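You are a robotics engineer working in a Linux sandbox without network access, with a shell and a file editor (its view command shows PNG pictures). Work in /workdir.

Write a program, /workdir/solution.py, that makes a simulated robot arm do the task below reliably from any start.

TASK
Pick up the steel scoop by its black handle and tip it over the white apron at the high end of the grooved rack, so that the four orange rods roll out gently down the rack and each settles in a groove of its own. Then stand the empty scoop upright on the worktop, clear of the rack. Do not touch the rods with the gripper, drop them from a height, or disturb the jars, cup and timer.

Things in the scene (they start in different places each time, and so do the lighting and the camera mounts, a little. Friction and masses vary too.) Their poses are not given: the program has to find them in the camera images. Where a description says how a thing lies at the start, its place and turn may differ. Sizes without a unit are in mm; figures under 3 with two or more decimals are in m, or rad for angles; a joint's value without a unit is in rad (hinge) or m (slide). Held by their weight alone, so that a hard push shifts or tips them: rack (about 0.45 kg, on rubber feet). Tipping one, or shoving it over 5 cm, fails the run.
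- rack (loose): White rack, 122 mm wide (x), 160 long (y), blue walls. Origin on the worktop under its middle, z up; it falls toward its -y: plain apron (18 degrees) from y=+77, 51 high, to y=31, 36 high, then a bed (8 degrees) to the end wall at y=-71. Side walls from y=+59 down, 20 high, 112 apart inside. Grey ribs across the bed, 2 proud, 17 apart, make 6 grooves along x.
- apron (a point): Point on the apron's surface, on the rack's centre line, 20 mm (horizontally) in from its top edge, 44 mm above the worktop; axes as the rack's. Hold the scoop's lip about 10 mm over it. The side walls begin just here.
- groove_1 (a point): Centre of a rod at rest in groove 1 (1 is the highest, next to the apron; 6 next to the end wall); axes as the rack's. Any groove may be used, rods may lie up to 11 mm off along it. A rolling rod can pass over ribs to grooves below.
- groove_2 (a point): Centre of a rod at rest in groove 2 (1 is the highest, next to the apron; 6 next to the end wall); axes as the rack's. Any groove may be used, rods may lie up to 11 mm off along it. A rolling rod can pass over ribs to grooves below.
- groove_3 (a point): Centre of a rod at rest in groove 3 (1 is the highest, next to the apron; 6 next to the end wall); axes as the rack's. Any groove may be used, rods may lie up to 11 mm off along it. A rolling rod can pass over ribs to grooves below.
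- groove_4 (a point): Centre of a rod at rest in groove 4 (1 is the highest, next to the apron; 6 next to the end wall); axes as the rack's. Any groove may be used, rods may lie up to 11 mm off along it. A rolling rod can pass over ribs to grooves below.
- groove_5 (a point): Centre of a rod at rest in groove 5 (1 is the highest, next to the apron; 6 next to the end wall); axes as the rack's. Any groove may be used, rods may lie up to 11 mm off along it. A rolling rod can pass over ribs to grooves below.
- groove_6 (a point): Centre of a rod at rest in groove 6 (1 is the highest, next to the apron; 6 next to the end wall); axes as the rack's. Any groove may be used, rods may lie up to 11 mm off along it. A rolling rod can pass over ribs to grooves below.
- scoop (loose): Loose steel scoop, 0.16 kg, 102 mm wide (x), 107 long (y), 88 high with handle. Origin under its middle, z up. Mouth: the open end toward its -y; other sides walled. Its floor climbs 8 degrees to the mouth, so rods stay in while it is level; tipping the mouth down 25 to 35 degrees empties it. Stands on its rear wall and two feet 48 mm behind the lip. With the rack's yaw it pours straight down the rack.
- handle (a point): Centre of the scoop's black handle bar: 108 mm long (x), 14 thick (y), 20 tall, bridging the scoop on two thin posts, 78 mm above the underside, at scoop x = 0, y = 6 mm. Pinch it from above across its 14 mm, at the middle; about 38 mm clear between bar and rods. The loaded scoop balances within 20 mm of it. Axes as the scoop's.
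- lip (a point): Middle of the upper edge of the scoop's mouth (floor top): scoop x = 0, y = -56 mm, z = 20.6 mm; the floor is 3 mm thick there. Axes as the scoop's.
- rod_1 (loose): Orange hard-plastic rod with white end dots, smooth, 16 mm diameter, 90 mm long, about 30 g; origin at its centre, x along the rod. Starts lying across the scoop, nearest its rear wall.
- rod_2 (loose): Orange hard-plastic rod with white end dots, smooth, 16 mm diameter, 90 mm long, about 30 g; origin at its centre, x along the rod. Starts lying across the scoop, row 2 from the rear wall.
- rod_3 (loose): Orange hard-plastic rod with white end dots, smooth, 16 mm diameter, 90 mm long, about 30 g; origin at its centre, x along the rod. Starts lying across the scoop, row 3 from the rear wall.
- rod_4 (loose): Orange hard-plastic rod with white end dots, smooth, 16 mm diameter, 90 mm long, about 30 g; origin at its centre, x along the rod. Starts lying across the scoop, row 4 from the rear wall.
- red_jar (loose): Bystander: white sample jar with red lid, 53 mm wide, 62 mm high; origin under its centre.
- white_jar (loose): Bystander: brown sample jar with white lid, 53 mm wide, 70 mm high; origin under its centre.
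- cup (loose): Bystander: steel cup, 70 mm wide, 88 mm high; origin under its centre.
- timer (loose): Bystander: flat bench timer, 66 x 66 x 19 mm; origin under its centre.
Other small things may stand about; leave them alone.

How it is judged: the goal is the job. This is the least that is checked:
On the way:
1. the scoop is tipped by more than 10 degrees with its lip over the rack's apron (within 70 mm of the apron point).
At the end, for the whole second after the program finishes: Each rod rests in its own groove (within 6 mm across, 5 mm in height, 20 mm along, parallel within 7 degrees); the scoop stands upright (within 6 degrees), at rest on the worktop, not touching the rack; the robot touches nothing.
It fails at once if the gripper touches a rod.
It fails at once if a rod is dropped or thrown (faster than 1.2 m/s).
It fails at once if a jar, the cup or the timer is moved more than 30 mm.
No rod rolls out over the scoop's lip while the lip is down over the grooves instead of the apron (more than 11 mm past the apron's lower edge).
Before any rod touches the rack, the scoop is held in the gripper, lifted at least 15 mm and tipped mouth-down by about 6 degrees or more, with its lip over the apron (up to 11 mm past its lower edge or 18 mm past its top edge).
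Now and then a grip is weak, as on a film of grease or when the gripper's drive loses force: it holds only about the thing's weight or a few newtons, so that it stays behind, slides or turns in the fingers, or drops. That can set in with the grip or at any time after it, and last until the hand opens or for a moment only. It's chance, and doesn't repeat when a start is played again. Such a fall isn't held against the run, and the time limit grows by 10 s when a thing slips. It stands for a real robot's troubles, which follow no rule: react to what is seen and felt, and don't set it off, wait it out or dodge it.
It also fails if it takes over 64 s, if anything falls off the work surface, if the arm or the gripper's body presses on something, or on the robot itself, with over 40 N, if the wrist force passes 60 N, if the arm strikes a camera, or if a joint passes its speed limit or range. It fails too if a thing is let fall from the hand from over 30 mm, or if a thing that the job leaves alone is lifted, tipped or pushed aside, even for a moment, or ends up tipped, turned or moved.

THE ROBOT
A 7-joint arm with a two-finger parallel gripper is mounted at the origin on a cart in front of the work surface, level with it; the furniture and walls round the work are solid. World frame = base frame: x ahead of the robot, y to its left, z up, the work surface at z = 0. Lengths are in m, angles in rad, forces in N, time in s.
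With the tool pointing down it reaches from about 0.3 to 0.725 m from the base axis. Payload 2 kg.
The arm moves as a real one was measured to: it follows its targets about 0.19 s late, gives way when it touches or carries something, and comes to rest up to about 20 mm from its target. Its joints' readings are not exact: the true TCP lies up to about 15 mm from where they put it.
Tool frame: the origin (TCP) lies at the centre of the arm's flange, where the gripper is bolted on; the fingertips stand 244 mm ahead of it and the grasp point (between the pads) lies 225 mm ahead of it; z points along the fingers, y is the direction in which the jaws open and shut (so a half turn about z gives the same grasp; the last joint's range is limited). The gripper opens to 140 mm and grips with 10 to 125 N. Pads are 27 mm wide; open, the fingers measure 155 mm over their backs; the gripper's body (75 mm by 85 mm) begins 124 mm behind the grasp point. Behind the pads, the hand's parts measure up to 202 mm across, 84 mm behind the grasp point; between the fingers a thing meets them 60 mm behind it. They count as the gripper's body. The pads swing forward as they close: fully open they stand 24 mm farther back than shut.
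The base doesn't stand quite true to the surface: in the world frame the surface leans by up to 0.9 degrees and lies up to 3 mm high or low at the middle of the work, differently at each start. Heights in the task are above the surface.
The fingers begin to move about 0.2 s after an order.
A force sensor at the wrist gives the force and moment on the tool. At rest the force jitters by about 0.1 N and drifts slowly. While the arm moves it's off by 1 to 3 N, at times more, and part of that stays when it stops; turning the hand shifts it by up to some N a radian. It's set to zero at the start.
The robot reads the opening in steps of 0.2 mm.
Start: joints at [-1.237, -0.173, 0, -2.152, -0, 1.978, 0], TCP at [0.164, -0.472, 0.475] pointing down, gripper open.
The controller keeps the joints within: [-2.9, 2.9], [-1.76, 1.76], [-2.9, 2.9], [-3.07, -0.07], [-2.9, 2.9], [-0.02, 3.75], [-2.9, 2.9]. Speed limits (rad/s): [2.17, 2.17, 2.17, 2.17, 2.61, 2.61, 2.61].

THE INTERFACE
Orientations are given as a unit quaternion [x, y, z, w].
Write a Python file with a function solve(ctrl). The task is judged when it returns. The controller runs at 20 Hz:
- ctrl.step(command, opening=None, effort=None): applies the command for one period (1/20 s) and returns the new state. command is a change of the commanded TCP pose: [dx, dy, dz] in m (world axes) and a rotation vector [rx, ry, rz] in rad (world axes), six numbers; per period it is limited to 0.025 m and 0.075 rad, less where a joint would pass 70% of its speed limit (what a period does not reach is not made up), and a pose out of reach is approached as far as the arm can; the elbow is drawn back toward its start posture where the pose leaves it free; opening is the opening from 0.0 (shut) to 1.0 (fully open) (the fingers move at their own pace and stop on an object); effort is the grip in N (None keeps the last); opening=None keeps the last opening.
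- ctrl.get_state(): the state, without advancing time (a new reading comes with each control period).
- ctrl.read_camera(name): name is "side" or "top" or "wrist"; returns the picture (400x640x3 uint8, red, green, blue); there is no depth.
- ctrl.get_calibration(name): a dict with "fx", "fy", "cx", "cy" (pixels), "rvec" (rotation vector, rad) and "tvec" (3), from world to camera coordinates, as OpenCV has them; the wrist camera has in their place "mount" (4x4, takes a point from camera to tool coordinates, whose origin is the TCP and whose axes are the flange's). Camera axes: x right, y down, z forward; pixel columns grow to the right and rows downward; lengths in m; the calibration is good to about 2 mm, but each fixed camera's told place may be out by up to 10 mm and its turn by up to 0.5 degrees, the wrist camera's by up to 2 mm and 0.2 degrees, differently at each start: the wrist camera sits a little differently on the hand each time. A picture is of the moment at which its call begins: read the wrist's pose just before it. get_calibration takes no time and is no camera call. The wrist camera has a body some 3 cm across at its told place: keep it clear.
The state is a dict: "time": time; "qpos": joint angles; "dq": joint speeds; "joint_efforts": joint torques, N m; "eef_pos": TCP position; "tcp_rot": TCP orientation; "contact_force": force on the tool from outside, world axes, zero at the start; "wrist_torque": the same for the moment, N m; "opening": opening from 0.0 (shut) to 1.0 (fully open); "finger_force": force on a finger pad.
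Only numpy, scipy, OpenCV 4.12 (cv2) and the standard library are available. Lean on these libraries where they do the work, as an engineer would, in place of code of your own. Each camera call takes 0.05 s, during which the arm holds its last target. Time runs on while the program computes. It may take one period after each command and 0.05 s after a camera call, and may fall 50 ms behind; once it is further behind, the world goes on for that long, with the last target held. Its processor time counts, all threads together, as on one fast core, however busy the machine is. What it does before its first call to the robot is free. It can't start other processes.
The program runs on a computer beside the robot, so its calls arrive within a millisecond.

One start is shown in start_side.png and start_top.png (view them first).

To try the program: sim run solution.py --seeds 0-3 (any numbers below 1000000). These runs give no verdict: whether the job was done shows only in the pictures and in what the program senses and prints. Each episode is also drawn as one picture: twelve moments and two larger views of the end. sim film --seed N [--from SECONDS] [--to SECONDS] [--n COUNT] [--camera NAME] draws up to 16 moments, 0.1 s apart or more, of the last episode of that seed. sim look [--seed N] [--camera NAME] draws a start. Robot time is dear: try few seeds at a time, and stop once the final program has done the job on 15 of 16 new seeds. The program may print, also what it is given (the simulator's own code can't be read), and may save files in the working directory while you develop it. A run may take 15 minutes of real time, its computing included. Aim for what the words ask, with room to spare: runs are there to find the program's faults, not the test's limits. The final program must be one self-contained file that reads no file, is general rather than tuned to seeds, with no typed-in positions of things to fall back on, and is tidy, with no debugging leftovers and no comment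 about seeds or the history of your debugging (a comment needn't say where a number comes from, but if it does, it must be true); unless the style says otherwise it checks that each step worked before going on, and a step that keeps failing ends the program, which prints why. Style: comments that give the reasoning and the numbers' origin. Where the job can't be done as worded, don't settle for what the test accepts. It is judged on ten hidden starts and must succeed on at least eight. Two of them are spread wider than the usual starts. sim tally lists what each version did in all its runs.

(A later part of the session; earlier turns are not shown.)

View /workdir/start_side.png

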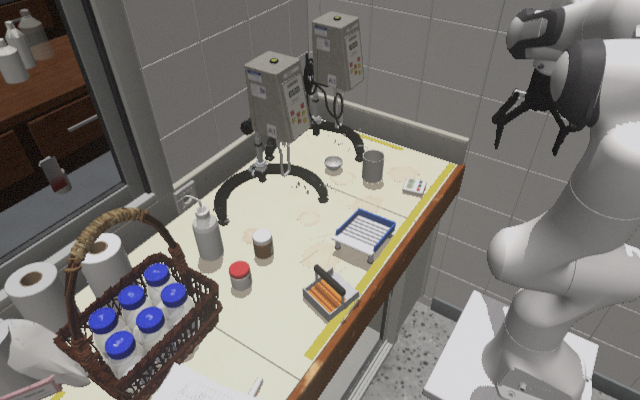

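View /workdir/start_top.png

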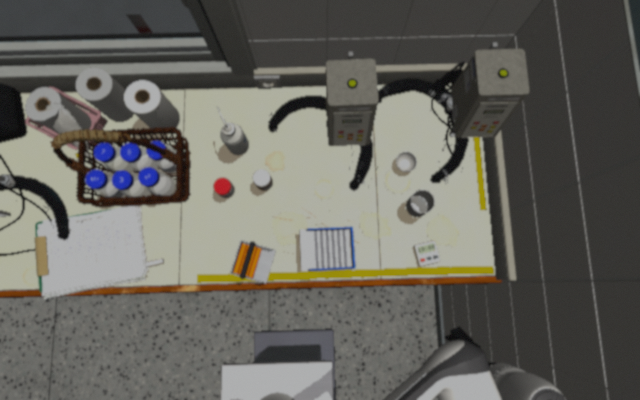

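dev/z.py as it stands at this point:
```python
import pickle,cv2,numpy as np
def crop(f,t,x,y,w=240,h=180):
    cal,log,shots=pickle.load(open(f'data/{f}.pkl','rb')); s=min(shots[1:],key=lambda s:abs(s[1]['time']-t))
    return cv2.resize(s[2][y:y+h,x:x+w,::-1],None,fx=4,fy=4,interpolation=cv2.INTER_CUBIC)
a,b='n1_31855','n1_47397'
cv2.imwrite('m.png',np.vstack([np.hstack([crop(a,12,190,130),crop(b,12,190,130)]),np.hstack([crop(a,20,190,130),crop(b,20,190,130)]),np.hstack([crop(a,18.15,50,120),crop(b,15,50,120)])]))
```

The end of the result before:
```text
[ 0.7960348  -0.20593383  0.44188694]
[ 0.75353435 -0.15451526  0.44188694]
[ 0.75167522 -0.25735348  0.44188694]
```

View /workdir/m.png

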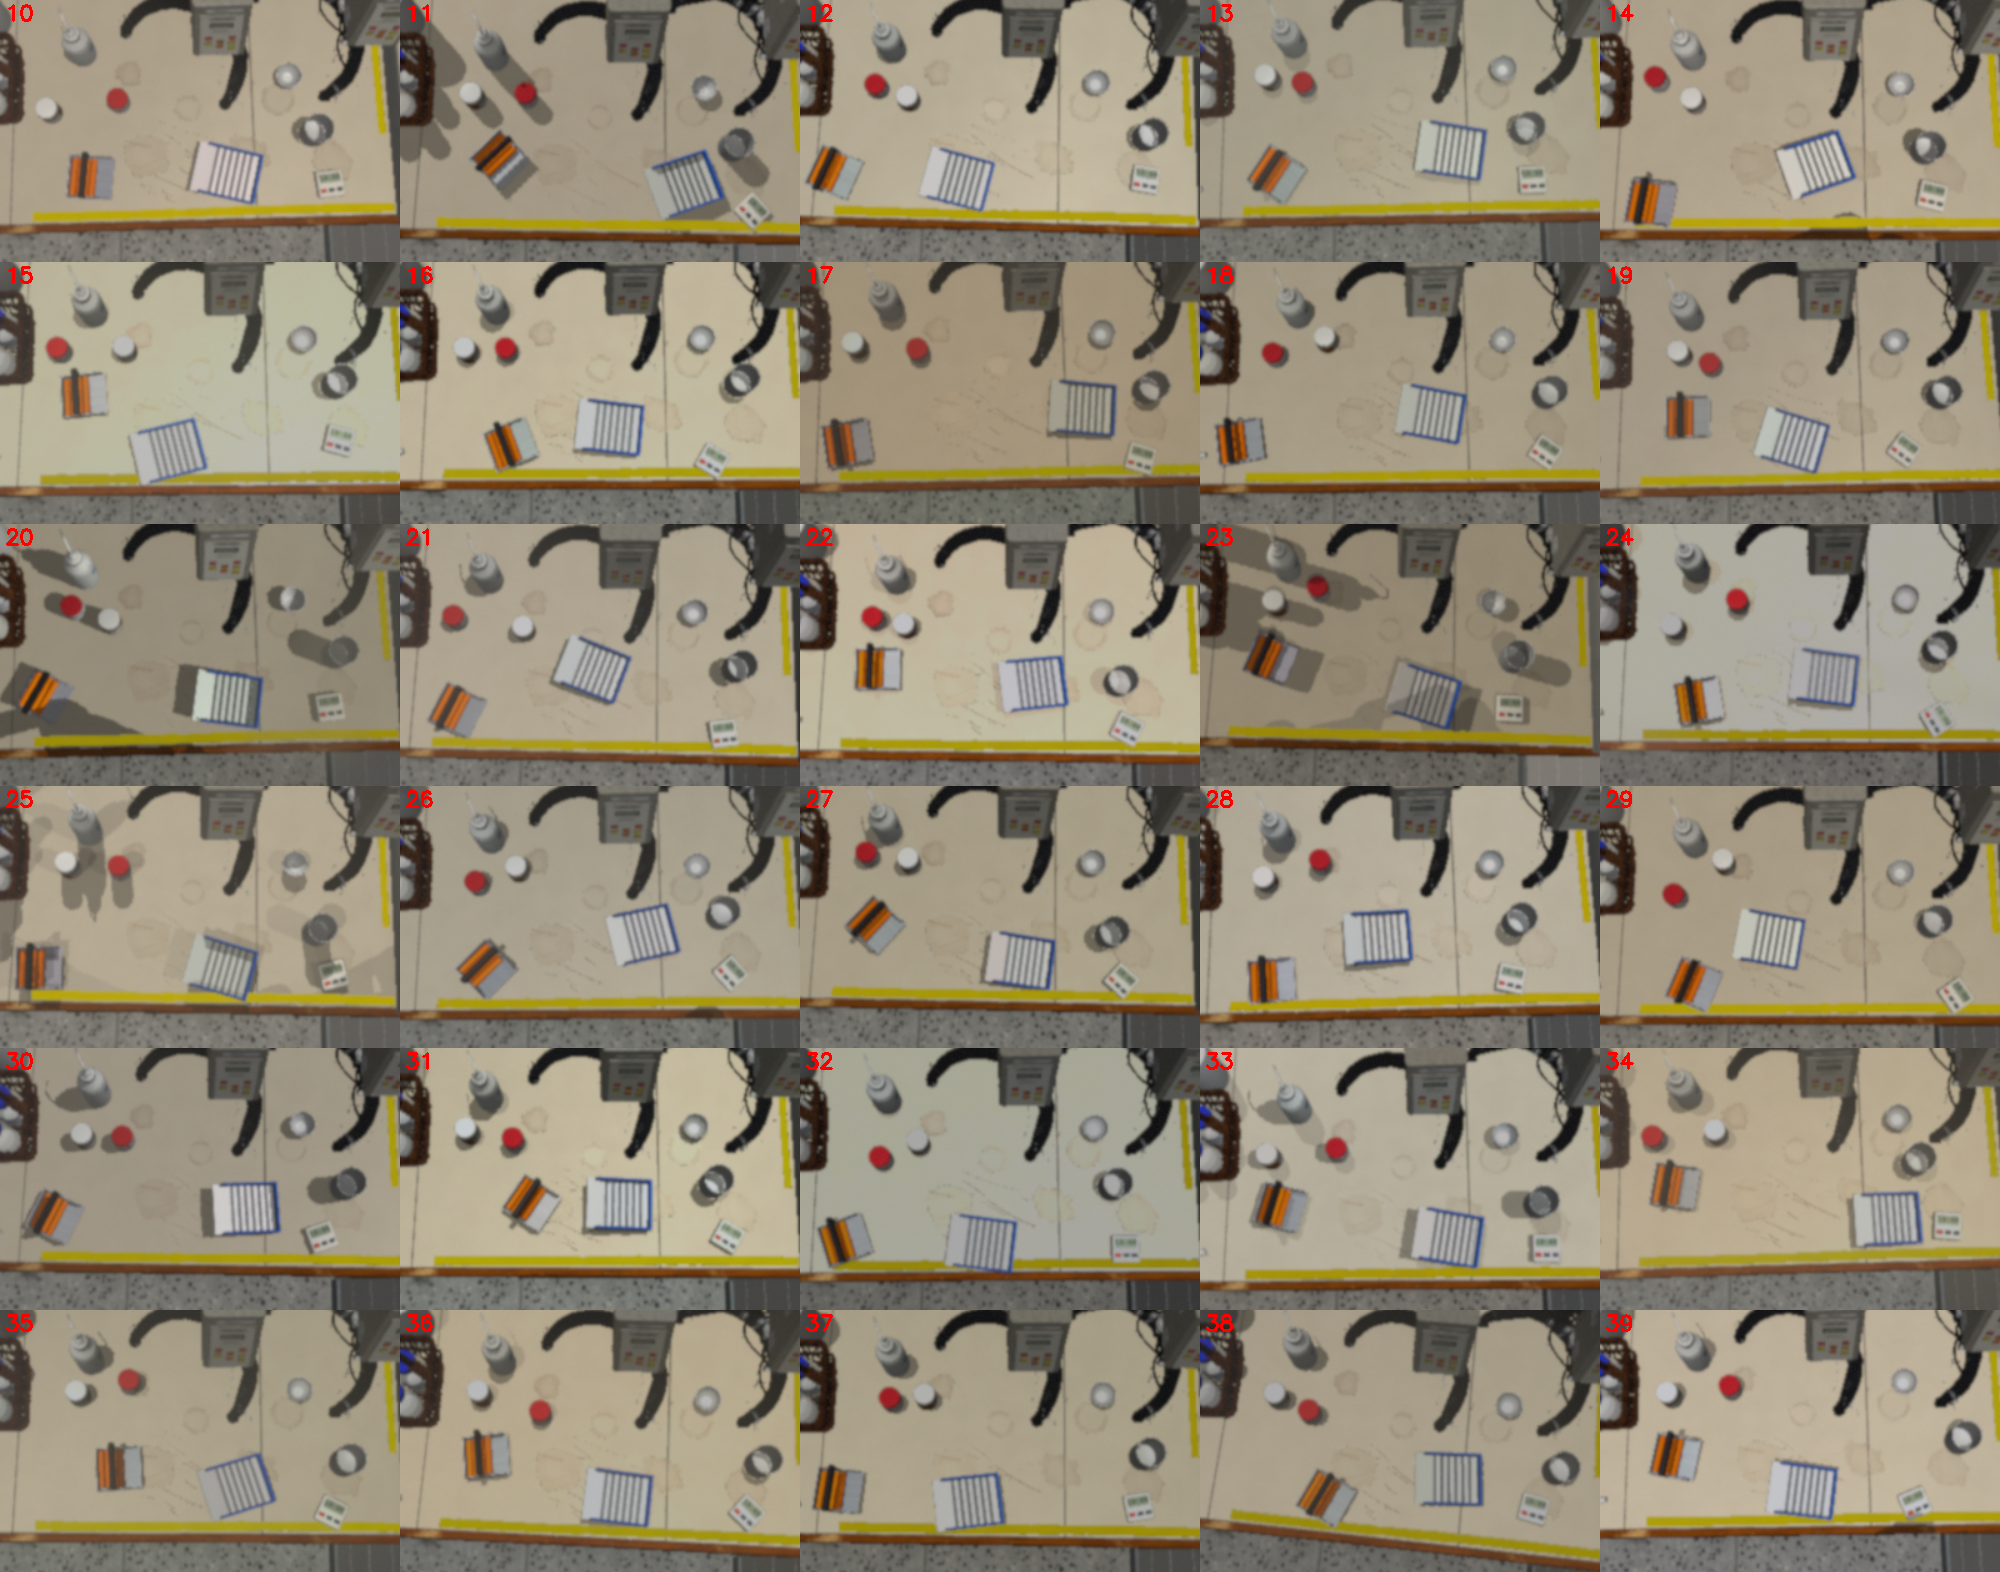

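```bash
cd /workdir; cat > solution.py <<'E'
"""Pour four rods from a scoop into a grooved rack, then stand the scoop on the worktop.

The top camera says roughly where the rack and the scoop are. Everything exact comes from
fitting their outlines in the wrist camera: that camera sees the scoop and the rack in one
picture, so the error of the joint readings (up to 15 mm) drops out of the one distance that
matters, lip to apron. The same fit watches the scoop in the fingers. If it slides, it is
set down, found again and gripped anew.

Poses are 4x4 matrices, in metres.
"""
import cv2
import numpy as np
from numpy.linalg import inv, norm
from scipy.spatial.transform import Rotation

cv2.setNumThreads(1)        # all threads are charged to the robot's clock
MM, DEG = 1e-3, np.pi / 180


class Failure(Exception):
    """The job cannot go on."""


class Retry(Exception):
    """This hold on the scoop went wrong; a new one may work."""


# ---------------------------------------------------------------------------- poses

def frame(position=(0, 0, 0), rotvec=(0, 0, 0)):
    pose = np.eye(4)
    pose[:3, :3] = cv2.Rodrigues(np.array(rotvec, float))[0]
    pose[:3, 3] = position
    return pose


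def offset(x=0, y=0, z=0, tip=0):
    """A shift in mm, then a turn about x in degrees (positive: the scoop's mouth goes down)."""
    return frame(np.array([x, y, z]) * MM, (tip * DEG, 0, 0))


def transform(pose, points):
    return points @ pose[:3, :3].T + pose[:3, 3]


def difference(a, b):
    """Shift and rotation vector, in world axes, that take pose a to pose b."""
    return np.r_[b[:3, 3] - a[:3, 3], Rotation.from_matrix(b[:3, :3] @ a[:3, :3].T).as_rotvec()]


def displaced(pose, change):
    """The inverse of difference()."""
    result = frame(rotvec=change[3:]) @ pose
    result[:3, 3] = pose[:3, 3] + change[:3]
    return result


def apart(a, b):
    """Distance in mm and angle in degrees between two poses."""
    change = difference(a, b)
    return norm(change[:3]) / MM, norm(change[3:]) / DEG


def heading(pose):
    return np.arctan2(pose[1, 0], pose[0, 0])


def lean(pose, other):
    """Angle in degrees between the z axes of two poses."""
    return np.arccos(np.clip(pose[:3, 2] @ other[:3, 2], -1, 1)) / DEG


def raised(pose, mm):
    return offset(z=mm) @ pose


# ---------------------------------------------------------------------------- shapes
# A model is a list of convex parts, each with the colour channel in which it stands out.
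# Sizes are the task's, except where marked as measured in wrist pictures.

BED = offset(y=31, z=36, tip=8)         # both slopes of the rack start at the apron's lower edge
APRON = offset(y=31, z=36, tip=18)


def box(pose, xs, ys, zs):
    return transform(pose, np.array([(x, y, z) for x in xs for y in ys for z in zs]) * MM)


def handle_bar():
    """The 108 x 14 x 20 bar; its edges are rounded by 6.5 mm, its ends by 4 mm (measured)."""
    points = []
    for end in np.linspace(0, np.pi / 2, 3):
        x, radius = 50 + 4 * np.sin(end), 2.5 + 4 * np.cos(end)
        for a in (np.arange(16) + 0.5) * np.pi / 8:
            y = 6 + 0.5 * np.sign(np.cos(a)) + radius * np.cos(a)
            z = 78 + 3.5 * np.sign(np.sin(a)) + radius * np.sin(a)
            points += [(x, y, z), (-x, y, z)]
    return np.array(points) * MM


# The walls as they show in the blue channel, which trims their rounded edges (measured).
RACK = [(box(slope, (side * 56.6, side * 60.4), ys, (0, 16.4)), "blue")
        for side in (1, -1) for slope, ys in ((BED, (-108, 2)), (APRON, (0, 28)))]
RACK.append((box(BED, (-60.4, 60.4), (-108, -103.6), (0, 21)), "blue"))

# Side profile of the tray: the lip, the two top corners of the wall (measured), the heel.
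TRAY_PROFILE = ((-56, 17.6), (-56, 20.6), (-49, 43), (51.7, 30.5), (51, 0))
TRAY = np.array([(x, y, z) for x in (-50.8, 50.8) for y, z in TRAY_PROFILE]) * MM
SCOOP = [(handle_bar(), "dark"), (TRAY, "steel")]

HANDLE = offset(y=6, z=78)
LIP = offset(y=-56, z=20.6)
DOWN = offset(tip=180)                  # the tool pointing down, its jaws along y
PADS = offset(z=225)                    # the grasp point in the tool frame
# The bar goes 4 mm deeper than the grasp point, which leaves more pad to slide on and
# still keeps the fingertips 25 mm above the rods.
GRASP = HANDLE @ offset(z=221) @ DOWN

# Search patterns seen from above: (x0, x1, y0, y1 in mm, weight of the mean inside).
RACK_PATTERN = ((54, 63, -76, 56, 0.35), (-63, -54, -76, 56, 0.35), (-63, 63, -78, -69, 0.3),
                (-45, 45, -55, 70, -1), (-60, 60, 66, 80, -0.3))
RODS_PATTERN = ((-35, 35, -35, 35, 1), (-70, 70, -70, 70, -1))
BAR_PATTERN = ((-52, 52, -6, 6, 1), (-52, 52, 10, 16, -0.35), (-52, 52, -16, -10, -0.35),
               (58, 66, -6, 6, -0.15), (-66, -58, -6, 6, -0.15))


# ---------------------------------------------------------------------------- vision

GOOD_FIT = 0.75     # share of the visible outline on an edge; true fits mostly reach 0.9
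LEVEL = (30, 30, 30, 1, 1, 20)      # how far a fit may stray from its guess, in mm and degrees
FREE = (30, 30, 30, 20, 20, 20)


class View:
    """One picture and the pose of the camera that took it."""

    def __init__(self, image, calibration, camera):
        self.focal = np.array([calibration["fx"], calibration["fy"]])
        self.centre = np.array([calibration["cx"], calibration["cy"]])
        self.to_camera = inv(camera)
        red, green, blue = cv2.split(image.astype(np.float32))
        value = cv2.max(cv2.max(red, green), blue)
        hsv = cv2.cvtColor(image, cv2.COLOR_RGB2HSV)
        # Shadows are hard, so all but the handle are told by colour ratios. The steel is
        # only a few percent bluer than the worktop and the apron, but it is so in any light.
        tint = np.clip((blue - green) / (blue + green + 10), -0.07, 0.05)
        self.channels = {
            "dark": -np.sqrt(value + 10) / 8,
            "blue": np.clip((blue - red) / (blue + red + 20) - 0.1, 0, 0.4) * 2.5,
            "steel": cv2.GaussianBlur(tint, (0, 0), 0.8) * 6,
            "orange": np.float32(cv2.inRange(hsv, (8, 160, 60), (21, 255, 255)) > 0),
            "fingers": np.float32(cv2.blur(value, (3, 3)) < 42),
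        }

    def project(self, pose, points):
        seen = transform(self.to_camera @ pose, points)
        return seen[:, :2] / seen[:, 2:] * self.focal + self.centre

    def sample(self, channel, pixels):
        pixels = np.float32(pixels)
        return cv2.remap(self.channels[channel], pixels[..., 0], pixels[..., 1],
                         cv2.INTER_LINEAR, borderMode=cv2.BORDER_REPLICATE)

    def plan(self, channel, pose, xs, ys):
        """The channel on the grid xs by ys (mm) in the xy plane of a pose; rows follow y."""
        x, y = np.meshgrid(xs, ys)
        points = np.c_[x.ravel(), y.ravel(), np.zeros(x.size)] * MM
        return self.sample(channel, self.project(pose, points).reshape(*x.shape, 2))

    def scan(self, channel, pattern, centre, half, cell, headings):
        """Search the level plane round a point: the best (score, pose) per heading, best first."""
        xs, ys = (np.arange(-h, h + 1, cell) for h in half)
        plan = self.plan(channel, frame(centre), xs, ys)
        size = int(max(np.hypot(max(-x0, x1), max(-y0, y1)) for x0, x1, y0, y1, _ in pattern) / cell)
        u, v = np.meshgrid(*[np.arange(-size, size + 1) * cell] * 2)
        found = []
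        for a in headings:
            x, y = u * np.cos(a) + v * np.sin(a), v * np.cos(a) - u * np.sin(a)
            kernel = np.zeros(u.shape, np.float32)
            for x0, x1, y0, y1, weight in pattern:
                inside = (x >= x0) & (x <= x1) & (y >= y0) & (y <= y1)
                kernel[inside] += weight / inside.sum()
            _, score, _, (i, j) = cv2.minMaxLoc(cv2.filter2D(plan, -1, kernel))
            found.append((score, frame(centre + np.array([xs[i], ys[j], 0]) * MM, (0, 0, a))))
        return sorted(found, key=lambda item: -item[0])

    def outline(self, model, pose):
        """Per part: visible points on its outline, their pixels, outward normals, its channel."""
        hulls = []
        for vertices, _ in model:
            pixels = self.project(pose, vertices)
            order = cv2.convexHull(np.float32(pixels), returnPoints=False)[:, 0]
            sides = np.roll(pixels[order], -1, 0) - pixels[order]
            lengths = np.maximum(norm(sides, axis=1), 1e-9)
            normals = np.c_[sides[:, 1], -sides[:, 0]] / lengths[:, None]
            hulls.append((vertices[order], lengths, normals, (normals * pixels[order]).sum(1)))
        for k, (corners, lengths, normals, _) in enumerate(hulls):
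            channel = model[k][1]
            ends = np.r_[0, np.cumsum(lengths)]
            along = np.arange(0.01, ends[-1], 2.5)          # a point every 2.5 pixels
            side = np.searchsorted(ends, along) - 1
            share = (along - ends[side]) / lengths[side]
            points = corners[side] + share[:, None] * (np.roll(corners, -1, 0) - corners)[side]
            pixels, outward = self.project(pose, points), normals[side]
            # No edge shows under the fingers, against a part of the same colour, or behind
            # a part listed earlier. The handle is as black inside as the fingers are.
            probes = np.array([3] if channel == "dark" else [3, -3])
            beside = pixels[:, None] + probes[:, None] * outward[:, None]
            seen = self.sample("fingers", beside).max(1) < 0.5
            for m, (_, _, other_normals, limits) in enumerate(hulls):
                if m < k or (m > k and model[m][1] == channel):
                    seen &= ((pixels + outward) @ other_normals.T - limits).max(1) > 0.3
            if seen.any():
                yield points[seen], pixels[seen], outward[seen], channel

    def edges(self, pixels, normals, channel, reach):
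        """Where the channel falls most steeply along each normal, and whether that is an edge."""
        steps = np.arange(-reach - 1, reach + 1.1, 0.5)
        profile = self.sample(channel, pixels[:, None] + steps[:, None] * normals[:, None])
        fall, steps = profile[:, :-2] - profile[:, 2:], steps[1:-1]
        best = np.argmax((fall * np.exp(-0.5 * (steps / reach) ** 2))[:, 1:-1], 1) + 1
        before, peak, after = (fall[np.arange(len(best)), best + k] for k in (-1, 0, 1))
        between = 0.5 * (before - after) / np.minimum(before - 2 * peak + after, -1e-6)
        return steps[best] + 0.5 * np.clip(between, -1, 1), peak > 0.05

    def fit(self, model, guess, slack, reaches=(8, 5, 3, 2)):
        """Pull a model's outline onto the picture's edges. Returns the pose and its score.

        Each pass searches `reach` pixels to either side, then solves the linearised problem
        with Cauchy weights; this has to fit in the 50 ms that follow a camera call.
        """
        def pose(x):
            return guess @ frame(x[:3] * MM, x[3:] * DEG)

        x, score, prior = np.zeros(6), 0.0, np.diag(2 / np.array(slack))
        for reach in reaches:
            parts = [(points, pixels, normals, *self.edges(pixels, normals, channel, reach))
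                     for points, pixels, normals, channel in self.outline(model, pose(x))]
            if sum(len(part[0]) for part in parts) < 60:    # too little in view to tell
                return guess, 0.0
            points, pixels, normals, gaps, found = map(np.concatenate, zip(*parts))
            jacobian = np.array([((self.project(pose(x + 0.1 * e), points) - pixels) * normals).sum(1)
                                 for e in np.eye(6)]).T / 0.1
            step = np.zeros(6)
            for _ in range(6):
                weights = found / np.hypot(1, (jacobian @ step - gaps) / (reach / 3))
                step = np.linalg.lstsq(np.r_[jacobian * weights[:, None], prior],
                                       np.r_[gaps * weights, -prior @ x], rcond=None)[0]
            x += step
            score = np.mean(found & (abs(jacobian @ step - gaps) < 1))
        return pose(x), score


def survey(view):
    """Rough poses of the rack and of the scoop (without its heading) from the top camera."""
    # Bottle caps are as blue as the rack, but thick where its walls are 2 or 3 pixels wide.
    blue = view.channels["blue"]
    caps = cv2.erode(np.uint8(blue > 0.3), np.ones((7, 7)))
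    blue[cv2.dilate(caps, np.ones((21, 21))) > 0] = 0
    # Search all that the arm reaches in front of it, at the height of the walls and the rods.
    ahead, half = 0.52, (220, 520)
    rack_score, rack = view.scan("blue", RACK_PATTERN, np.array([ahead, 0, 0.045]), half, 4,
                                 np.arange(0, 360, 10) * DEG)[0]
    rods_score, scoop = view.scan("orange", RODS_PATTERN, np.array([ahead, 0, 0.025]), half, 4, [0])[0]
    if rack_score < 0.04 or rods_score < 0.1:       # a quarter of what the real things score
        return None
    rack[2, 3] = scoop[2, 3] = 0
    return rack, scoop


def find_rack(view, guess):
    centre = guess[:3, 3] + [0, 0, 0.047]
    _, walls = view.scan("blue", RACK_PATTERN, centre, (130, 130), 2,
                         heading(guess) + np.arange(-12, 13, 3) * DEG)[0]
    return view.fit(RACK, raised(walls, -47), LEVEL)


def find_scoop(view, guess, fallen):
    """Find the handle bar near a guess, then fit the whole scoop under it."""
    centre = np.r_[guess[:2, 3], 0.083]
    bars = view.scan("dark", BAR_PATTERN, centre, (100, 100), 2,
                     heading(guess) + np.arange(-90, 90, 5) * DEG)
    best, tried = (guess, 0.0), []
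    for _, bar in bars[:12]:
        if any(apart(bar, other)[0] < 20 and apart(bar, other)[1] < 12 for other in tried):
            continue
        tried.append(bar)
        if not fallen:
            # The bar looks the same both ways round; the rods lie against the rear wall.
            front, rear = (view.plan("orange", raised(bar, -58), np.arange(-40, 40, 2),
                                     side * np.arange(24, 42, 2)).mean() for side in (-1, 1))
            if front > rear:
                bar = bar @ frame(rotvec=(0, 0, np.pi))
        # A fallen scoop may have come to rest with its mouth up on the rack.
        for tip in (0, -10, -20, -30, -40, 10) if fallen else (0,):
            pose, _ = view.fit(SCOOP[:1], bar @ offset(tip=tip) @ inv(HANDLE), (30, 30, 30, 0.3, 1, 20))
            best = max(best, view.fit(SCOOP, pose, FREE if fallen else LEVEL), key=lambda fit: fit[1])
            if best[1] > 0.9:
                return best
    return best


def holds_rods(view, scoop):
    """Look at the part of the floor that the fingers never hide; one rod covers a sixth of it."""
    floor = view.plan("orange", scoop @ offset(z=21), np.arange(-38, -15, 2), np.arange(-48, 46, 2))
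    return floor.mean() > 0.05


def filled_grooves(view, rack):
    """Numbers of the grooves in which a rod shows on both sides of the centre line."""
    axes = rack @ BED @ offset(z=8)
    centres = -95 + 17 * np.arange(5, -1, -1)       # the last rod lies against the end wall
    return [number for number, y in enumerate(centres, 1)
            if view.plan("orange", axes, [-28, 28], y + np.arange(-4, 5)).mean(0).min() > 0.8]


def near_rack(scoop, rack, margin):
    """Whether the scoop, seen from above, comes within `margin` mm of the rack."""
    tray = cv2.convexHull(np.float32(transform(inv(rack) @ scoop, TRAY)[:, :2] / MM))
    zone = np.float32([(1, 1), (-1, 1), (-1, -1), (1, -1)]) * np.float32([61 + margin, 80 + margin])
    return cv2.intersectConvexConvex(tray, zone)[0] > 0


# ---------------------------------------------------------------------------- arm

LAG = 0.2           # s by which the arm follows its targets
PUSH_LIMIT = 20     # N; nothing in this job needs a tenth of it, and 40 N fails the run


class Arm:
    """Smooth moves of the tool, with an integrator against joint friction and sag."""

    def __init__(self, ctrl):
        self.ctrl = ctrl
        self.calibration = ctrl.get_calibration("wrist")
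        self.state = ctrl.get_state()
        self.target = self.commanded = self.pose()
        self.history = [(self.state["time"], self.target)]
        self.correction = np.zeros(6)
        self.watch = None       # called after every period, while something is held

    def pose(self):
        return frame(self.state["eef_pos"], Rotation.from_quat(self.state["tcp_rot"]).as_rotvec())

    def now(self):
        self.state = self.ctrl.get_state()
        return self.state["time"]

    def look(self):
        self.now()
        return View(self.ctrl.read_camera("wrist"), self.calibration,
                    self.pose() @ self.calibration["mount"])

    def step(self, gain=0.0, opening=None, effort=None):
        """Command the target for one period.

        Friction leaves the arm some 5 mm and 1 to 3 degrees off. The error is taken against
        the target of LAG ago, so that mere lateness is not integrated. With 4 periods of
        delay the loop would ring at a gain of 0.35; callers stay under half of that.
        """
        time = self.now()
        self.history.append((time, self.target))
        while self.history[1][0] <= time - LAG + 0.01:
            del self.history[0]
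        limit = np.repeat([6 * MM, 1.2 * DEG], 3)
        error = np.clip(difference(self.pose(), self.history[0][1]), -limit, limit)
        self.correction = np.clip(self.correction + gain * error, -4 * limit, 4 * limit)
        change = difference(self.commanded, displaced(self.target, self.correction))
        change /= max(1, norm(change[:3]) / 0.024, norm(change[3:]) / 0.07)     # the step limits
        before = self.state["contact_force"]
        self.state = self.ctrl.step(change, opening, effort)
        self.commanded = displaced(self.commanded, change)
        if norm(self.state["contact_force"]) > max(PUSH_LIMIT, norm(before)):
            self.stop()
            raise Retry("the hand pushed against something")
        if self.watch:
            self.watch()

    def stop(self):
        """Stay where the arm really is, and stop pressing on anything."""
        self.target = self.pose()
        self.history = [(self.state["time"], self.target)]

    def move(self, goal, pivot=np.eye(4), speed=0.15, spin=30, gain=0.08, opening=None, ease=True):
        """Bring the frame `pivot` (in the tool) straight to `goal`, at mean m/s and degrees/s."""
        start, began = self.target @ pivot, self.now()
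        change = difference(start, goal)
        distance = norm(change[:3])
        duration = max(distance / speed, norm(change[3:]) / DEG / spin, 0.1)
        if ease:    # peak acceleration 0.6 m/s^2, under half of what would start the rods rolling
            duration = max(duration, np.pi * np.sqrt(distance / (2 * 0.6)))
        share = 0
        while share < 1:    # by the clock, since pictures on the way take periods too
            share = min(1, (self.now() - began + 0.05) / duration)
            done = (1 - np.cos(np.pi * share)) / 2 if ease else share
            self.target = displaced(start, done * change) @ inv(pivot)
            self.step(gain, opening)

    def wait(self, seconds, gain=0.0, opening=None):
        until = self.now() + seconds
        while self.now() < until - 0.01:
            self.step(gain, opening)

    def settle(self, pivot, within, timeout):
        """Wait for the pivot to come within some mm of its target; returns what is left, in mm."""
        self.wait(LAG + 0.1, gain=0.12)
        until = self.now() + timeout
        while True:
            distance, angle = apart(self.pose() @ pivot, self.target @ pivot)
            if (distance < within and angle < 0.4 * within) or self.now() > until:
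                return distance
            self.step(gain=0.15)


# ---------------------------------------------------------------------------- the job

GRIP_FORCE = 80     # N; the loaded scoop weighs 2.7 N
AJAR = 0.42         # 59 mm: 22 mm of room each side of the bar, yet within the tray's outline
SHUT = 0.04         # on the bar the opening reads 0.08; at half of that the bar is gone
CARRY_HEIGHT = 82   # mm under the scoop: over the jars (70), which can stand beside its way
LOOK_HEIGHT = 400   # mm of flange height: the open fingers clear everything by 80 mm
ATTEMPTS = 5

# The lip's path in the rack frame. At y = 60 it is over the apron (45 high there) and just
# short of the side walls, so a sideways error cannot make it hit them. The tray's underside
# has to clear the apron's top edge, 51 high, so the lip sinks to its 10 mm only as it tips.
POUR_Y = 60
POUR_START = offset(y=POUR_Y, z=61, tip=4)
# (lip height, tip, degrees per second.) The floor is level at 8 degrees, and the rods leave
# between 10 and 20; crossing that range slowly lets them go one by one and at low speed.
POUR_PATH = ((56.5, 11, 4), (55.5, 20, 3.5), (55.5, 27, 7))
POUR_LAST = (55.5, 35, 7)


class Job:
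    def __init__(self, ctrl):
        self.ctrl = ctrl
        self.arm = Arm(ctrl)
        self.rack = self.scoop = None       # latest poses in the world
        self.home = None                    # where the scoop first stood: known to be free
        self.held = None                    # the scoop's pose in the tool frame, while gripped
        self.gripped = None                 # ... and as it was when the fingers closed
        self.grooves = None
        self.last_look, self.doubts = 0.0, 0

    def say(self, text):
        print(f"{self.arm.now():5.1f} s: {text}")

    # ---- finding things

    def find_roughly(self):
        calibration = self.ctrl.get_calibration("top")
        camera = inv(frame(calibration["tvec"], calibration["rvec"]))
        for _ in range(3):
            found = survey(View(self.ctrl.read_camera("top"), calibration, camera))
            if found:
                self.rack, self.scoop = found
                return
        raise Failure("the top camera does not show both the rack and the rods")

    def inspect(self, name, guess, finder):
        """Look down on a thing with the hand open, from other places too if it does not fit."""
        spot = frame(np.r_[guess[:2, 3], 0], (0, 0, heading(guess)))
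        # The fingers hide the lower part of the picture, so the hand stands a little beyond.
        for x, y in ((30, 0), (60, 40), (60, -40)):
            self.arm.move(spot @ offset(x, y, LOOK_HEIGHT) @ DOWN, speed=0.22, spin=45, gain=0, opening=1.0)
            self.arm.wait(2 * LAG)
            view = self.arm.look()
            pose, score = finder(view)
            if score > GOOD_FIT:
                return pose, view
        raise Failure(f"the wrist camera cannot make out the {name}")

    def inspect_scoop(self):
        fallen = self.home is not None
        self.scoop, view = self.inspect("scoop", self.scoop, lambda v: find_scoop(v, self.scoop, fallen))
        if not fallen:
            self.home = self.scoop
        return holds_rods(view, self.scoop)

    def refit(self, name, model, guess, slack):
        """A close look at something whose pose is nearly known."""
        for _ in range(3):
            pose, score = self.arm.look().fit(model, guess, slack)
            if score > GOOD_FIT:
                return pose
            self.arm.wait(0.1)
        raise Retry(f"lost sight of the {name}")

    def standing(self, scoop):
        """The pose of a scoop that stands on the worktop right under the given one."""
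        # The worktop is known at the scoop's first place and at the rack; it is flat between.
        along = self.rack[:3, 3] - self.home[:3, 3]
        share = (scoop[:3, 3] - self.home[:3, 3])[:2] @ along[:2] / (along[:2] @ along[:2])
        pose = self.home @ frame(rotvec=(0, 0, heading(scoop) - heading(self.home)))
        pose[:3, 3] = np.r_[scoop[:2, 3], self.home[2, 3] + share * along[2]]
        return pose

    # ---- watching the grip

    def feel_grip(self):
        """Raise if the fingers have closed on nothing."""
        self.scoop = self.arm.pose() @ self.held
        if self.arm.state["opening"] < SHUT:
            self.held = None
            raise Retry("the scoop slipped out of the fingers")

    def see_grip(self):
        """Measure the scoop in the fingers; returns whether it is where it was gripped."""
        view = self.arm.look()
        self.last_look = self.arm.state["time"]
        tool = self.arm.pose()
        pose, score = view.fit(SCOOP, tool @ self.held, FREE, reaches=(6, 3, 2))
        if score < GOOD_FIT:
            return False
        self.held = inv(tool) @ pose
        distance, angle = apart(self.held @ HANDLE, self.gripped @ HANDLE)
        return distance < 4 and angle < 4       # a firm grip reads under half of each

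    def watch_grip(self):
        self.feel_grip()
        if self.arm.state["finger_force"] < GRIP_FORCE / 4:
            raise Retry("the grip lost its force")
        # One odd picture may be glare or a shadow: it is checked at once by a second one.
        if self.doubts or self.arm.now() > self.last_look + 0.19:
            self.doubts = 0 if self.see_grip() else self.doubts + 1
            if self.doubts > 1:
                raise Retry("the scoop moved in the fingers")

    # ---- steps

    def pick_up(self):
        arm = self.arm
        # The joints' error changes from place to place, so the aim is renewed on the way down.
        # At 45 mm back the fingertips are still 12 mm above the bar.
        arm.move(self.scoop @ offset(z=45) @ GRASP, spin=45, opening=AJAR)
        arm.settle(PADS, within=3, timeout=0.6)
        for _ in range(3):
            self.scoop = self.refit("scoop", SCOOP, self.scoop, FREE)
            distance, angle = apart(arm.pose() @ PADS, self.scoop @ GRASP @ PADS)
            if distance < 3 and angle < 2:
                break
            arm.move(self.scoop @ GRASP, speed=0.06)
            arm.settle(PADS, within=1.5, timeout=0.8)
        if distance > 6:
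            raise Retry("could not bring the fingers round the handle")

        self.held = inv(arm.pose()) @ self.scoop
        until = arm.now() + 1.6     # closing from AJAR takes about half of this
        while arm.state["finger_force"] < GRIP_FORCE * 0.8 and arm.now() < until:
            arm.step(opening=0.0, effort=GRIP_FORCE)
        arm.wait(0.15)
        self.feel_grip()
        if arm.state["opening"] > 0.13:
            raise Retry("the fingers did not close on the 14 mm bar")
        pose = self.refit("scoop", SCOOP, self.scoop, FREE)
        self.held = self.gripped = inv(arm.pose()) @ pose
        self.doubts, arm.watch = 0, self.watch_grip

        # Straight up first, as it lies; a scoop that stays behind shows as a slide in the fingers.
        lift = raised(self.standing(pose), CARRY_HEIGHT) @ HANDLE
        arm.move(raised(arm.target, (lift - pose @ HANDLE)[2, 3] / MM), speed=0.08)
        if lean(pose, self.home) > 5:
            arm.move(lift, self.held @ HANDLE)

    def pour(self):
        arm = self.arm
        above = offset(y=POUR_Y, z=CARRY_HEIGHT) @ offset(z=LIP[2, 3] / MM)
        arm.move(self.rack @ above, self.held @ LIP)
        arm.settle(self.held @ LIP, within=3, timeout=0.5)
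        for _ in range(3):
            self.rack = self.refit("rack", RACK, self.rack, LEVEL)
            lip = self.held @ LIP
            distance, angle = apart(arm.pose() @ lip, self.rack @ POUR_START)
            if distance < 2.5 and angle < 1.2:
                break
            arm.move(self.rack @ POUR_START, lip, speed=0.05)
            arm.settle(lip, within=1.5, timeout=0.8)
        if distance > 6:
            raise Retry("could not bring the lip over the apron")

        for height, tip, rate in POUR_PATH + (POUR_LAST,):
            arm.move(self.rack @ offset(y=POUR_Y, z=height, tip=tip), lip, spin=rate, gain=0.15, ease=False)
            if tip >= POUR_PATH[-1][1]:
                arm.wait(0.5, gain=0.1)
                if not holds_rods(arm.look(), arm.pose() @ self.held):
                    break
        # Rise while levelling, so that the underside stays off the apron's top edge.
        arm.move(self.rack @ above, lip, spin=22)
        arm.wait(LAG, gain=0.08)
        view = arm.look()
        self.grooves = filled_grooves(view, view.fit(RACK, self.rack, LEVEL)[0])
        self.say(f"poured; rods lie in grooves {self.grooves}")

    def lower(self, spot):
        """Lower the scoop until the worktop takes its weight."""
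        arm = self.arm
        arm.move(raised(spot, 10), self.held, speed=0.08)
        arm.wait(LAG + 0.1, gain=0.08)
        hanging = arm.state["contact_force"][2]
        # A scoop that is loose in the fingers gives no push back, so there is also a floor:
        # 6 mm under the height of a fresh grasp, where the fingertips are 19 mm off the rods.
        floor = (spot @ GRASP)[2, 3] - 6 * MM
        while arm.state["contact_force"][2] < hanging + 3.5 and arm.target[2, 3] > floor:
            arm.target = raised(arm.target, -1)
            arm.step(gain=0.05)
        arm.wait(LAG)
        arm.stop()

    def put_back(self):
        self.arm.move(raised(self.home, CARRY_HEIGHT), self.held)
        self.lower(self.home)

    def put_down_now(self):
        """Get a scoop that is not held firmly onto the worktop by the shortest way."""
        arm = self.arm
        arm.watch = self.feel_grip
        arm.stop()
        scoop = arm.target @ self.held
        spot = self.standing(scoop)
        height = (scoop - spot)[2, 3] / MM
        if height < 3:
            return
        if near_rack(spot, self.rack, 10):
            while near_rack(spot, self.rack, 20):       # back off the apron's open end
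                spot = frame(self.rack[:3, 1] * 2 * MM) @ spot
            # At 45 mm the level tray's mouth passes 10 mm over the apron.
            arm.move(raised(spot, max(height, 45)) @ LIP, self.held @ LIP)
        self.lower(spot)

    def let_go(self):
        """Open the fingers and draw them off the handle along their own line."""
        arm = self.arm
        arm.watch = self.held = None
        until = arm.now() + 1.5
        while arm.state["opening"] < AJAR - 0.1 and arm.now() < until:
            arm.step(opening=AJAR)
        if arm.state["opening"] < 0.2:
            raise Failure("the gripper does not open")
        arm.move(arm.target @ offset(z=-50), gain=0)

    def recover(self):
        try:
            if self.held is not None and self.arm.watch:
                self.put_down_now()
        except Retry as trouble:
            self.say(trouble)
        self.arm.stop()
        self.let_go()

    def run(self):
        self.find_roughly()
        self.rack, _ = self.inspect("rack", self.rack, lambda view: find_rack(view, self.rack))
        for attempt in range(ATTEMPTS + 1):
            loaded = self.inspect_scoop()
            if not loaded and lean(self.scoop, self.home) < 5 and not near_rack(self.scoop, self.rack, 10):
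                break
            if attempt == ATTEMPTS:
                raise Failure(f"the scoop is not empty and parked after {ATTEMPTS} tries")
            try:
                self.pick_up()
                if loaded:
                    self.pour()
                self.put_back()
                self.let_go()
            except Retry as trouble:
                self.say(trouble)
                self.recover()
        if self.grooves is None:        # the pour was cut short, so the rack is still unchecked
            rack, view = self.inspect("rack", self.rack, lambda view: find_rack(view, self.rack))
            self.grooves = filled_grooves(view, rack)
        if len(self.grooves) != 4:
            raise Failure(f"the scoop is empty and parked, but only grooves {self.grooves} hold a rod")
        self.say("done: four rods in their own grooves, the scoop upright and clear of the rack")


def solve(ctrl):
    job = Job(ctrl)
    try:
        job.run()
    except (Failure, Retry) as reason:
        job.say(f"giving up: {reason}")
E
cat > dev/off.py <<'E'
import sys,pickle,time,glob; sys.path.insert(0,'.')
from solution import *
np.set_printoptions(precision=1,suppress=True,linewidth=170)
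def six(T): return np.r_[T[:3,3]/MM,Rotation.from_matrix(T[:3,:3]).as_euler('xyz',degrees=True)].round(1)
def P(s): return frame(s['eef_pos'],Rotation.from_quat(s['tcp_rot']).as_rotvec())
def load(f):
    cal,log,shots=pickle.load(open(f'data/{f}.pkl','rb'))[:3]; return cal,log,shots
def V(cal,sh): return View(sh[2],cal['wrist'],P(sh[1])@cal['wrist']['mount'])
if __name__=='__main__':
  for f in('n1_31855','n1_47397'):
    cal,log,shots=load(f); c=cal['top']
    t=time.process_time();K,S=survey(View(shots[0][2],c,inv(frame(c['tvec'],c['rvec'])))); print(time.process_time()-t)
    K,sc=find_rack(V(cal,shots[1]),K); print(six(K),sc)
    for fl in(True,False):
        t=time.process_time();S2,sc=find_scoop(V(cal,shots[2]),S,fl); print(six(S2),sc,time.process_time()-t)
    S=S2
    for k in(3,4,5): S,sc=V(cal,shots[k]).fit(SCOOP,S,FREE); print(six(S),sc)
    H=inv(P(shots[5][1]))@S; H0=H
    for sh in shots[6:-1]:
        t=time.process_time(); v=V(cal,sh); T=P(sh[1]); S,sc=v.fit(SCOOP,T@H,FREE,(6,3,2)); H=inv(T)@S; t=time.process_time()-t
        K2,s2=v.fit(RACK,K,LEVEL)
        print(round(sh[1]['time'],2),six(inv(H0@HANDLE)@H@HANDLE),round(sc,2),round(t,3),holds_rods(v,S),six(K2),round(s2,2),filled_grooves(v,K2))
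  # top survey over all looks
  for f in open('l.txt'):
    im=cv2.imread(f.strip())[:,:,::-1].copy(); v=View(im,c,inv(frame(c['tvec'],c['rvec']))); r=survey(v)
    print(r and (six(r[0])[[0,1,5]],six(r[1])[:2], round(v.scan("blue", RACK_PATTERN, r[0][:3,3]+[0,0,.045], (120,120), 4,[heading(r[0])])[0][0],2),round(v.scan("orange", RODS_PATTERN, r[1][:3,3]+[0,0,.025], (120,120), 4,[0])[0][0],2)))
E
python3 dev/off.py
```

```text
0.4178923819999998
[ 482.  -229.3    6.1   -0.4   -0.6  -17.5] 0.9926470588235294
[493.  125.    7.8   0.9  -0.7 -46. ] 0.9907834101382489 0.18956434499999997
[492.7 125.1   7.9   0.8  -0.3 -46. ] 0.9907834101382489 0.19024371800000006
[491.7 122.4   5.6   0.8  -1.1 -45.8] 1.0
[491.5 123.9   6.4   1.1  -1.  -45.8] 0.9881889763779528
[491.6 123.4   6.8   1.1  -1.2 -45.9] 1.0
12.05 [ 0.   0.  -0.  -0.1 -0.1 -0. ] 1.0 0.009 True [ 480.3 -228.7    2.3   -0.3   -0.6  -16.7] 0.41 []
14.9 [-0.2  0.2  0.2 -0.1 -0.2 -0. ] 0.99 0.058 True [ 483.4 -225.8    6.3   -0.1   -1.3  -17.3] 0.98 []
17.15 [-0.1  0.1 -0.1 -0.  -0.2 -0. ] 0.83 0.01 True [ 482.8 -226.6    6.3   -0.2   -1.   -17.4] 1.0 []
17.4 [-0.1  0.2  0.1 -0.1 -0.2 -0. ] 0.83 0.009 True [ 482.7 -226.4    6.5   -0.2   -1.   -17.4] 1.0 []
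17.55 [-0.   0.2 -0.  -0.  -0.1 -0. ] 0.82 0.009 True [ 482.8 -226.5    6.5   -0.2   -1.   -17.4] 0.99 []
17.7 [-0.1  0.2  0.  -0.1 -0.2 -0. ] 0.81 0.009 True [ 482.6 -226.2    6.8   -0.2   -0.9  -17.4] 1.0 []
17.85 [-0.2  0.1  0.1 -0.1 -0.2 -0. ] 0.82 0.01 True [ 482.4 -226.3    6.8   -0.1   -0.8  -17.4] 0.99 []
18.0 [-0.1  0.1 -0.1 -0.  -0.2 -0. ] 0.83 0.01 True [ 482.2 -226.3    6.9    0.    -0.8  -17.4] 0.99 []
18.15 [-0.2  0.1  0.1 -0.1 -0.3 -0. ] 0.82 0.009 True [ 481.9 -226.3    6.9    0.    -0.8  -17.4] 0.99 []
18.3 [-0.   0.1  0.  -0.  -0.1 -0. ] 0.85 0.016 True [ 481.7 -226.6    6.4   -0.    -0.7  -17.4] 0.99 []
18.45 [-0.1  0.  -0.1  0.  -0.2  0. ] 0.82 0.009 True [ 480.9 -226.3    7.     0.1   -0.4  -17.5] 0.99 []
18.6 [ 0.3 -0.2 -3.2  0.5 -0.  -0. ] 0.91 0.009 True [ 480.5 -226.5    6.7    0.1   -0.4  -17.5] 0.98 []
18.75 [-0.1  0.  -0.2 -0.8 -0.3 -0.1] 0.83 0.01 True [ 480.1 -226.7    6.6   -0.    -0.3  -17.4] 0.98 [2]
18.9 [-0.2  0.   0.1 -0.8 -0.5 -0.1] 0.76 0.01 True [ 479.6 -226.9    6.3    0.    -0.3  -17.4] 0.99 []
19.05 [-0.4  0.3  6.  -2.1 -0.5  0.1] 0.9 0.009 False [ 479.1 -227.3    5.9   -0.2   -0.2  -17.4] 0.87 [2, 6]
19.2 [-0.  -0.  -0.5 -0.8 -0.5 -0. ] 0.84 0.009 False [ 478.6 -227.4    5.7   -0.2   -0.1  -17.4] 0.87 [5, 6]
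19.35 [-0.2 -0.  -0.3 -0.8 -0.7  0. ] 0.85 0.009 False [ 478.3 -227.5    5.6   -0.3    0.   -17.4] 0.87 [2, 4, 5, 6]
19.5 [-0.  -0.  -0.4 -0.8 -0.6  0. ] 0.87 0.009 False [ 478.1 -227.4    5.7   -0.3    0.1  -17.3] 0.87 [2, 4, 5, 6]
19.7 [-0.1 -0.  -0.4 -0.8 -0.6 -0. ] 0.87 0.009 False [ 478.  -227.5    5.6   -0.3    0.1  -17.3] 0.87 [2, 4, 5, 6]
19.9 [-0.1 -0.  -0.4 -0.8 -0.7  0. ] 0.86 0.012 False [ 477.9 -227.4    5.6   -0.3    0.1  -17.3] 0.87 [2, 4, 5, 6]
20.1 [-0.1 -0.  -0.5 -0.8 -0.7  0. ] 0.88 0.009 False [ 477.9 -227.4    5.6   -0.4    0.2  -17.4] 0.87 [2, 4, 5, 6]
20.3 [-0.1 -0.  -0.3 -0.8 -0.7 -0. ] 0.86 0.009 False [ 477.9 -227.6    5.3   -0.3    0.1  -17.4] 0.88 [2, 4, 5, 6]
20.5 [-0.1 -0.  -0.3 -0.8 -0.7  0. ] 0.85 0.009 False [ 477.7 -227.3    5.9   -0.3    0.3  -17.3] 0.87 [2, 4, 5, 6]
20.7 [-0.1 -0.  -0.4 -0.8 -0.7  0. ] 0.85 0.011 False [ 477.7 -227.4    5.8   -0.4    0.3  -17.4] 0.87 [2, 4, 5, 6]
20.75 [-0.1 -0.  -0.4 -0.8 -0.7  0. ] 0.84 0.009 False [ 477.7 -227.4    5.8   -0.4    0.3  -17.4] 0.87 [2, 4, 5, 6]
22.6 [-0.   0.  -0.2 -0.9 -0.5  0. ] 0.99 0.014 False [ 483.1 -226.2    6.9   -0.2   -1.3  -17.3] 0.87 [2, 4, 5, 6]
0.30075744999999987
[ 563.1 -288.8    6.6   -0.6   -0.6    2.2] 0.9929824561403509
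[547.4 132.5   4.2   0.4  -2.  -24.9] 0.9859154929577465 0.20541457700000043
[546.7 132.8   4.4   0.4  -0.8 -24.9] 0.971830985915493 0.18499250300000014
[546.3 133.    4.3   0.5  -1.9 -24.9] 1.0
[546.  134.3   4.5   0.7  -2.  -24.8] 1.0
[545.5 133.3   4.4   1.   -2.  -25.1] 0.9885057471264368
11.98 [0.1 0.1 0.1 0.1 0.1 0.1] 1.0 0.014 True [ 564.8 -285.2    3.2   -0.6   -0.6   -3.4] 0.03 []
14.83 [-0.   0.2  0.4 -0.  -0.1  0.2] 0.99 0.011 True [ 564.3 -285.1    9.    -1.    -1.6    2.4] 0.99 []
17.08 [0.  0.2 0.2 0.1 0.  0.1] 1.0 0.012 True [ 563.5 -286.4    8.4   -1.    -1.4    2.4] 0.99 []
17.23 [0.1 0.2 0.1 0.1 0.  0.1] 1.0 0.012 True [ 563.4 -286.4    8.5   -1.    -1.4    2.3] 0.99 []
17.38 [-0.   0.2  0.1  0.1 -0.1  0.1] 1.0 0.011 True [ 563.4 -286.4    8.4   -1.    -1.4    2.4] 0.99 []
17.53 [-0.   0.2  0.2  0.1 -0.1  0.1] 1.0 0.011 True [ 563.1 -286.3    8.7   -1.1   -1.1    2.3] 0.99 []
17.68 [ 0.   0.2  0.1  0.1 -0.   0.1] 1.0 0.011 True [ 563.1 -286.6    8.3   -1.3   -1.2    2.2] 0.99 []
17.83 [-0.   0.2  0.2  0.1 -0.1  0.1] 1.0 0.011 True [ 562.7 -286.8    8.3   -1.2   -1.1    2.3] 0.99 []
17.98 [ 0.   0.1  0.1  0.1 -0.   0. ] 1.0 0.011 True [ 562.5 -287.6    7.3   -1.2   -1.3    2.3] 0.99 []
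18.13 [ 0.1  0.1 -0.4  0.   0.   0.1] 0.98 0.009 True [ 561.9 -287.7    7.4   -1.2   -1.1    2.3] 0.99 []
18.28 [-0.1  0.2  0.8 -0.5 -0.1  0. ] 0.83 0.01 True [ 561.4 -287.9    7.1   -1.1   -1.     2.3] 0.99 []
18.43 [ 0.  -0.2 -0.4 -0.9 -0.2  0.1] 1.0 0.012 True [ 561.  -288.2    6.7   -1.    -0.9    2.3] 1.0 [1]
18.58 [-0.1 -0.1  0.1 -0.9 -0.3  0.1] 1.0 0.01 True [ 560.3 -288.2    6.4   -0.8   -0.7    2.4] 0.99 [2]
18.73 [-0.1 -0.1  0.3 -1.  -0.4  0.1] 0.98 0.009 True [ 559.8 -288.3    6.3   -0.6   -0.6    2.3] 0.99 [1, 2]
18.88 [-0.1 -0.2  0.1 -1.  -0.3  0.1] 0.98 0.01 False [ 559.4 -288.4    5.9   -0.6   -0.6    2.4] 0.99 [2]
19.03 [ 0.  -0.2 -0.1 -1.  -0.3  0.1] 1.0 0.009 False [ 559.1 -288.4    5.7   -0.6   -0.5    2.3] 0.99 [1, 5]
19.18 [ 0.  -0.2 -0.1 -1.  -0.4  0.1] 0.99 0.009 False [ 559.  -288.9    5.    -1.    -0.7    2.3] 0.86 [2, 3, 5, 6]
19.33 [ 0.1 -0.2 -0.2 -1.  -0.3  0. ] 1.0 0.009 False [ 558.1 -288.5    6.2   -0.9   -0.     2.3] 0.86 [3, 4, 5, 6]
19.53 [ 0.  -0.2 -0.1 -1.  -0.5  0.1] 0.99 0.011 False [ 558.4 -288.7    5.4   -0.9   -0.3    2.3] 0.87 [3, 4, 5, 6]
19.73 [ 0.  -0.2 -0.  -1.  -0.3  0.1] 0.99 0.009 False [ 558.7 -288.9    4.9   -0.9   -0.8    2.3] 0.86 [3, 4, 5, 6]
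19.93 [ 0.  -0.2 -0.  -1.  -0.4  0.1] 0.99 0.009 False [ 558.3 -288.8    5.4   -1.    -0.4    2.3] 0.87 [3, 4, 5, 6]
20.13 [ 0.  -0.2 -0.1 -1.  -0.4  0.1] 0.99 0.009 False [ 558.3 -288.9    5.2   -1.    -0.3    2.3] 0.87 [3, 4, 5, 6]
20.33 [ 0.1 -0.2 -0.1 -1.  -0.3  0.1] 0.99 0.01 False [ 558.3 -288.9    5.1   -0.9   -0.5    2.4] 0.87 [3, 4, 5, 6]
20.53 [ 0.  -0.2 -0.  -1.  -0.3  0.1] 0.99 0.009 False [ 558.3 -289.     5.1   -1.1   -0.4    2.3] 0.87 [3, 4, 5, 6]
20.58 [ 0.1 -0.2 -0.1 -1.  -0.3  0.1] 0.99 0.01 False [ 558.2 -288.9    5.    -1.1   -0.3    2.3] 0.87 [3, 4, 5, 6]
22.43 [ 0.1 -0.1 -0.1 -1.  -0.1  0.2] 1.0 0.009 False [ 564.  -285.3    9.5   -1.    -1.5    2.3] 0.85 [3, 4, 5, 6]
(array([ 488., -220.,  -10.]), array([488., 124.]), 0.09, 0.45)
(array([ 460., -356.,   20.]), array([536.,  92.]), 0.33, 0.43)
(array([476., -56., -20.]), array([504., 260.]), 0.1, 0.45)
(array([ 540., -280.,  -10.]), array([496., 156.]), 0.14, 0.35)
(array([ 508., -196.,   20.]), array([428., 220.]), 0.29, 0.48)
(array([452., -84.,  10.]), array([592., 144.]), 0.11, 0.4)
(array([ 508., -180.,  -10.]), array([464.,  76.]), 0.21, 0.46)
(array([ 552., -356.,  -10.]), array([468., 228.]), 0.08, 0.4)
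(array([ 540., -232.,  -10.]), array([476., 248.]), 0.2, 0.5)
(array([ 476., -136.,  -20.]), array([532., 132.]), 0.06, 0.4)
(array([ 484., -224.,  -10.]), array([500., 236.]), 0.21, 0.45)
(array([ 556., -140.,  -20.]), array([468., 204.]), 0.11, 0.37)
(array([ 520., -236.,    0.]), array([560., 156.]), 0.2, 0.49)
(array([ 488., -212.,  -20.]), array([596., 172.]), 0.23, 0.44)
(array([ 536., -216.,  -10.]), array([488., 108.]), 0.17, 0.48)
(array([ 468., -204.,  -20.]), array([480., 248.]), 0.11, 0.4)
(array([ 544., -260.,   10.]), array([476., 132.]), 0.14, 0.34)
(array([ 484., -204.,  -10.]), array([588., 156.]), 0.23, 0.4)
(array([ 540., -104.,    0.]), array([436., 168.]), 0.25, 0.49)
(array([536., -84., -10.]), array([440., 116.]), 0.11, 0.47)
(array([ 516., -264.,    0.]), array([508., 208.]), 0.25, 0.36)
(array([ 528., -204.,    0.]), array([552.,  24.]), 0.29, 0.4)
(array([ 436., -112.,  -10.]), array([444., 236.]), 0.19, 0.47)
(array([ 448., -268.,  -10.]), array([532., 148.]), 0.28, 0.47)
(array([ 492., -364.,    0.]), array([584., 164.]), 0.14, 0.39)
(array([ 476., -244.,   20.]), array([528.,  56.]), 0.11, 0.24)
(array([ 452., -200.,  -10.]), array([556., 136.]), 0.12, 0.46)
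(array([444., -80.,  10.]), array([480., 252.]), 0.16, 0.5)
(array([ 496., -272.,    0.]), array([468.,  36.]), 0.19, 0.4)
(array([ 472., -164.,  -10.]), array([564., 164.]), 0.18, 0.48)
```

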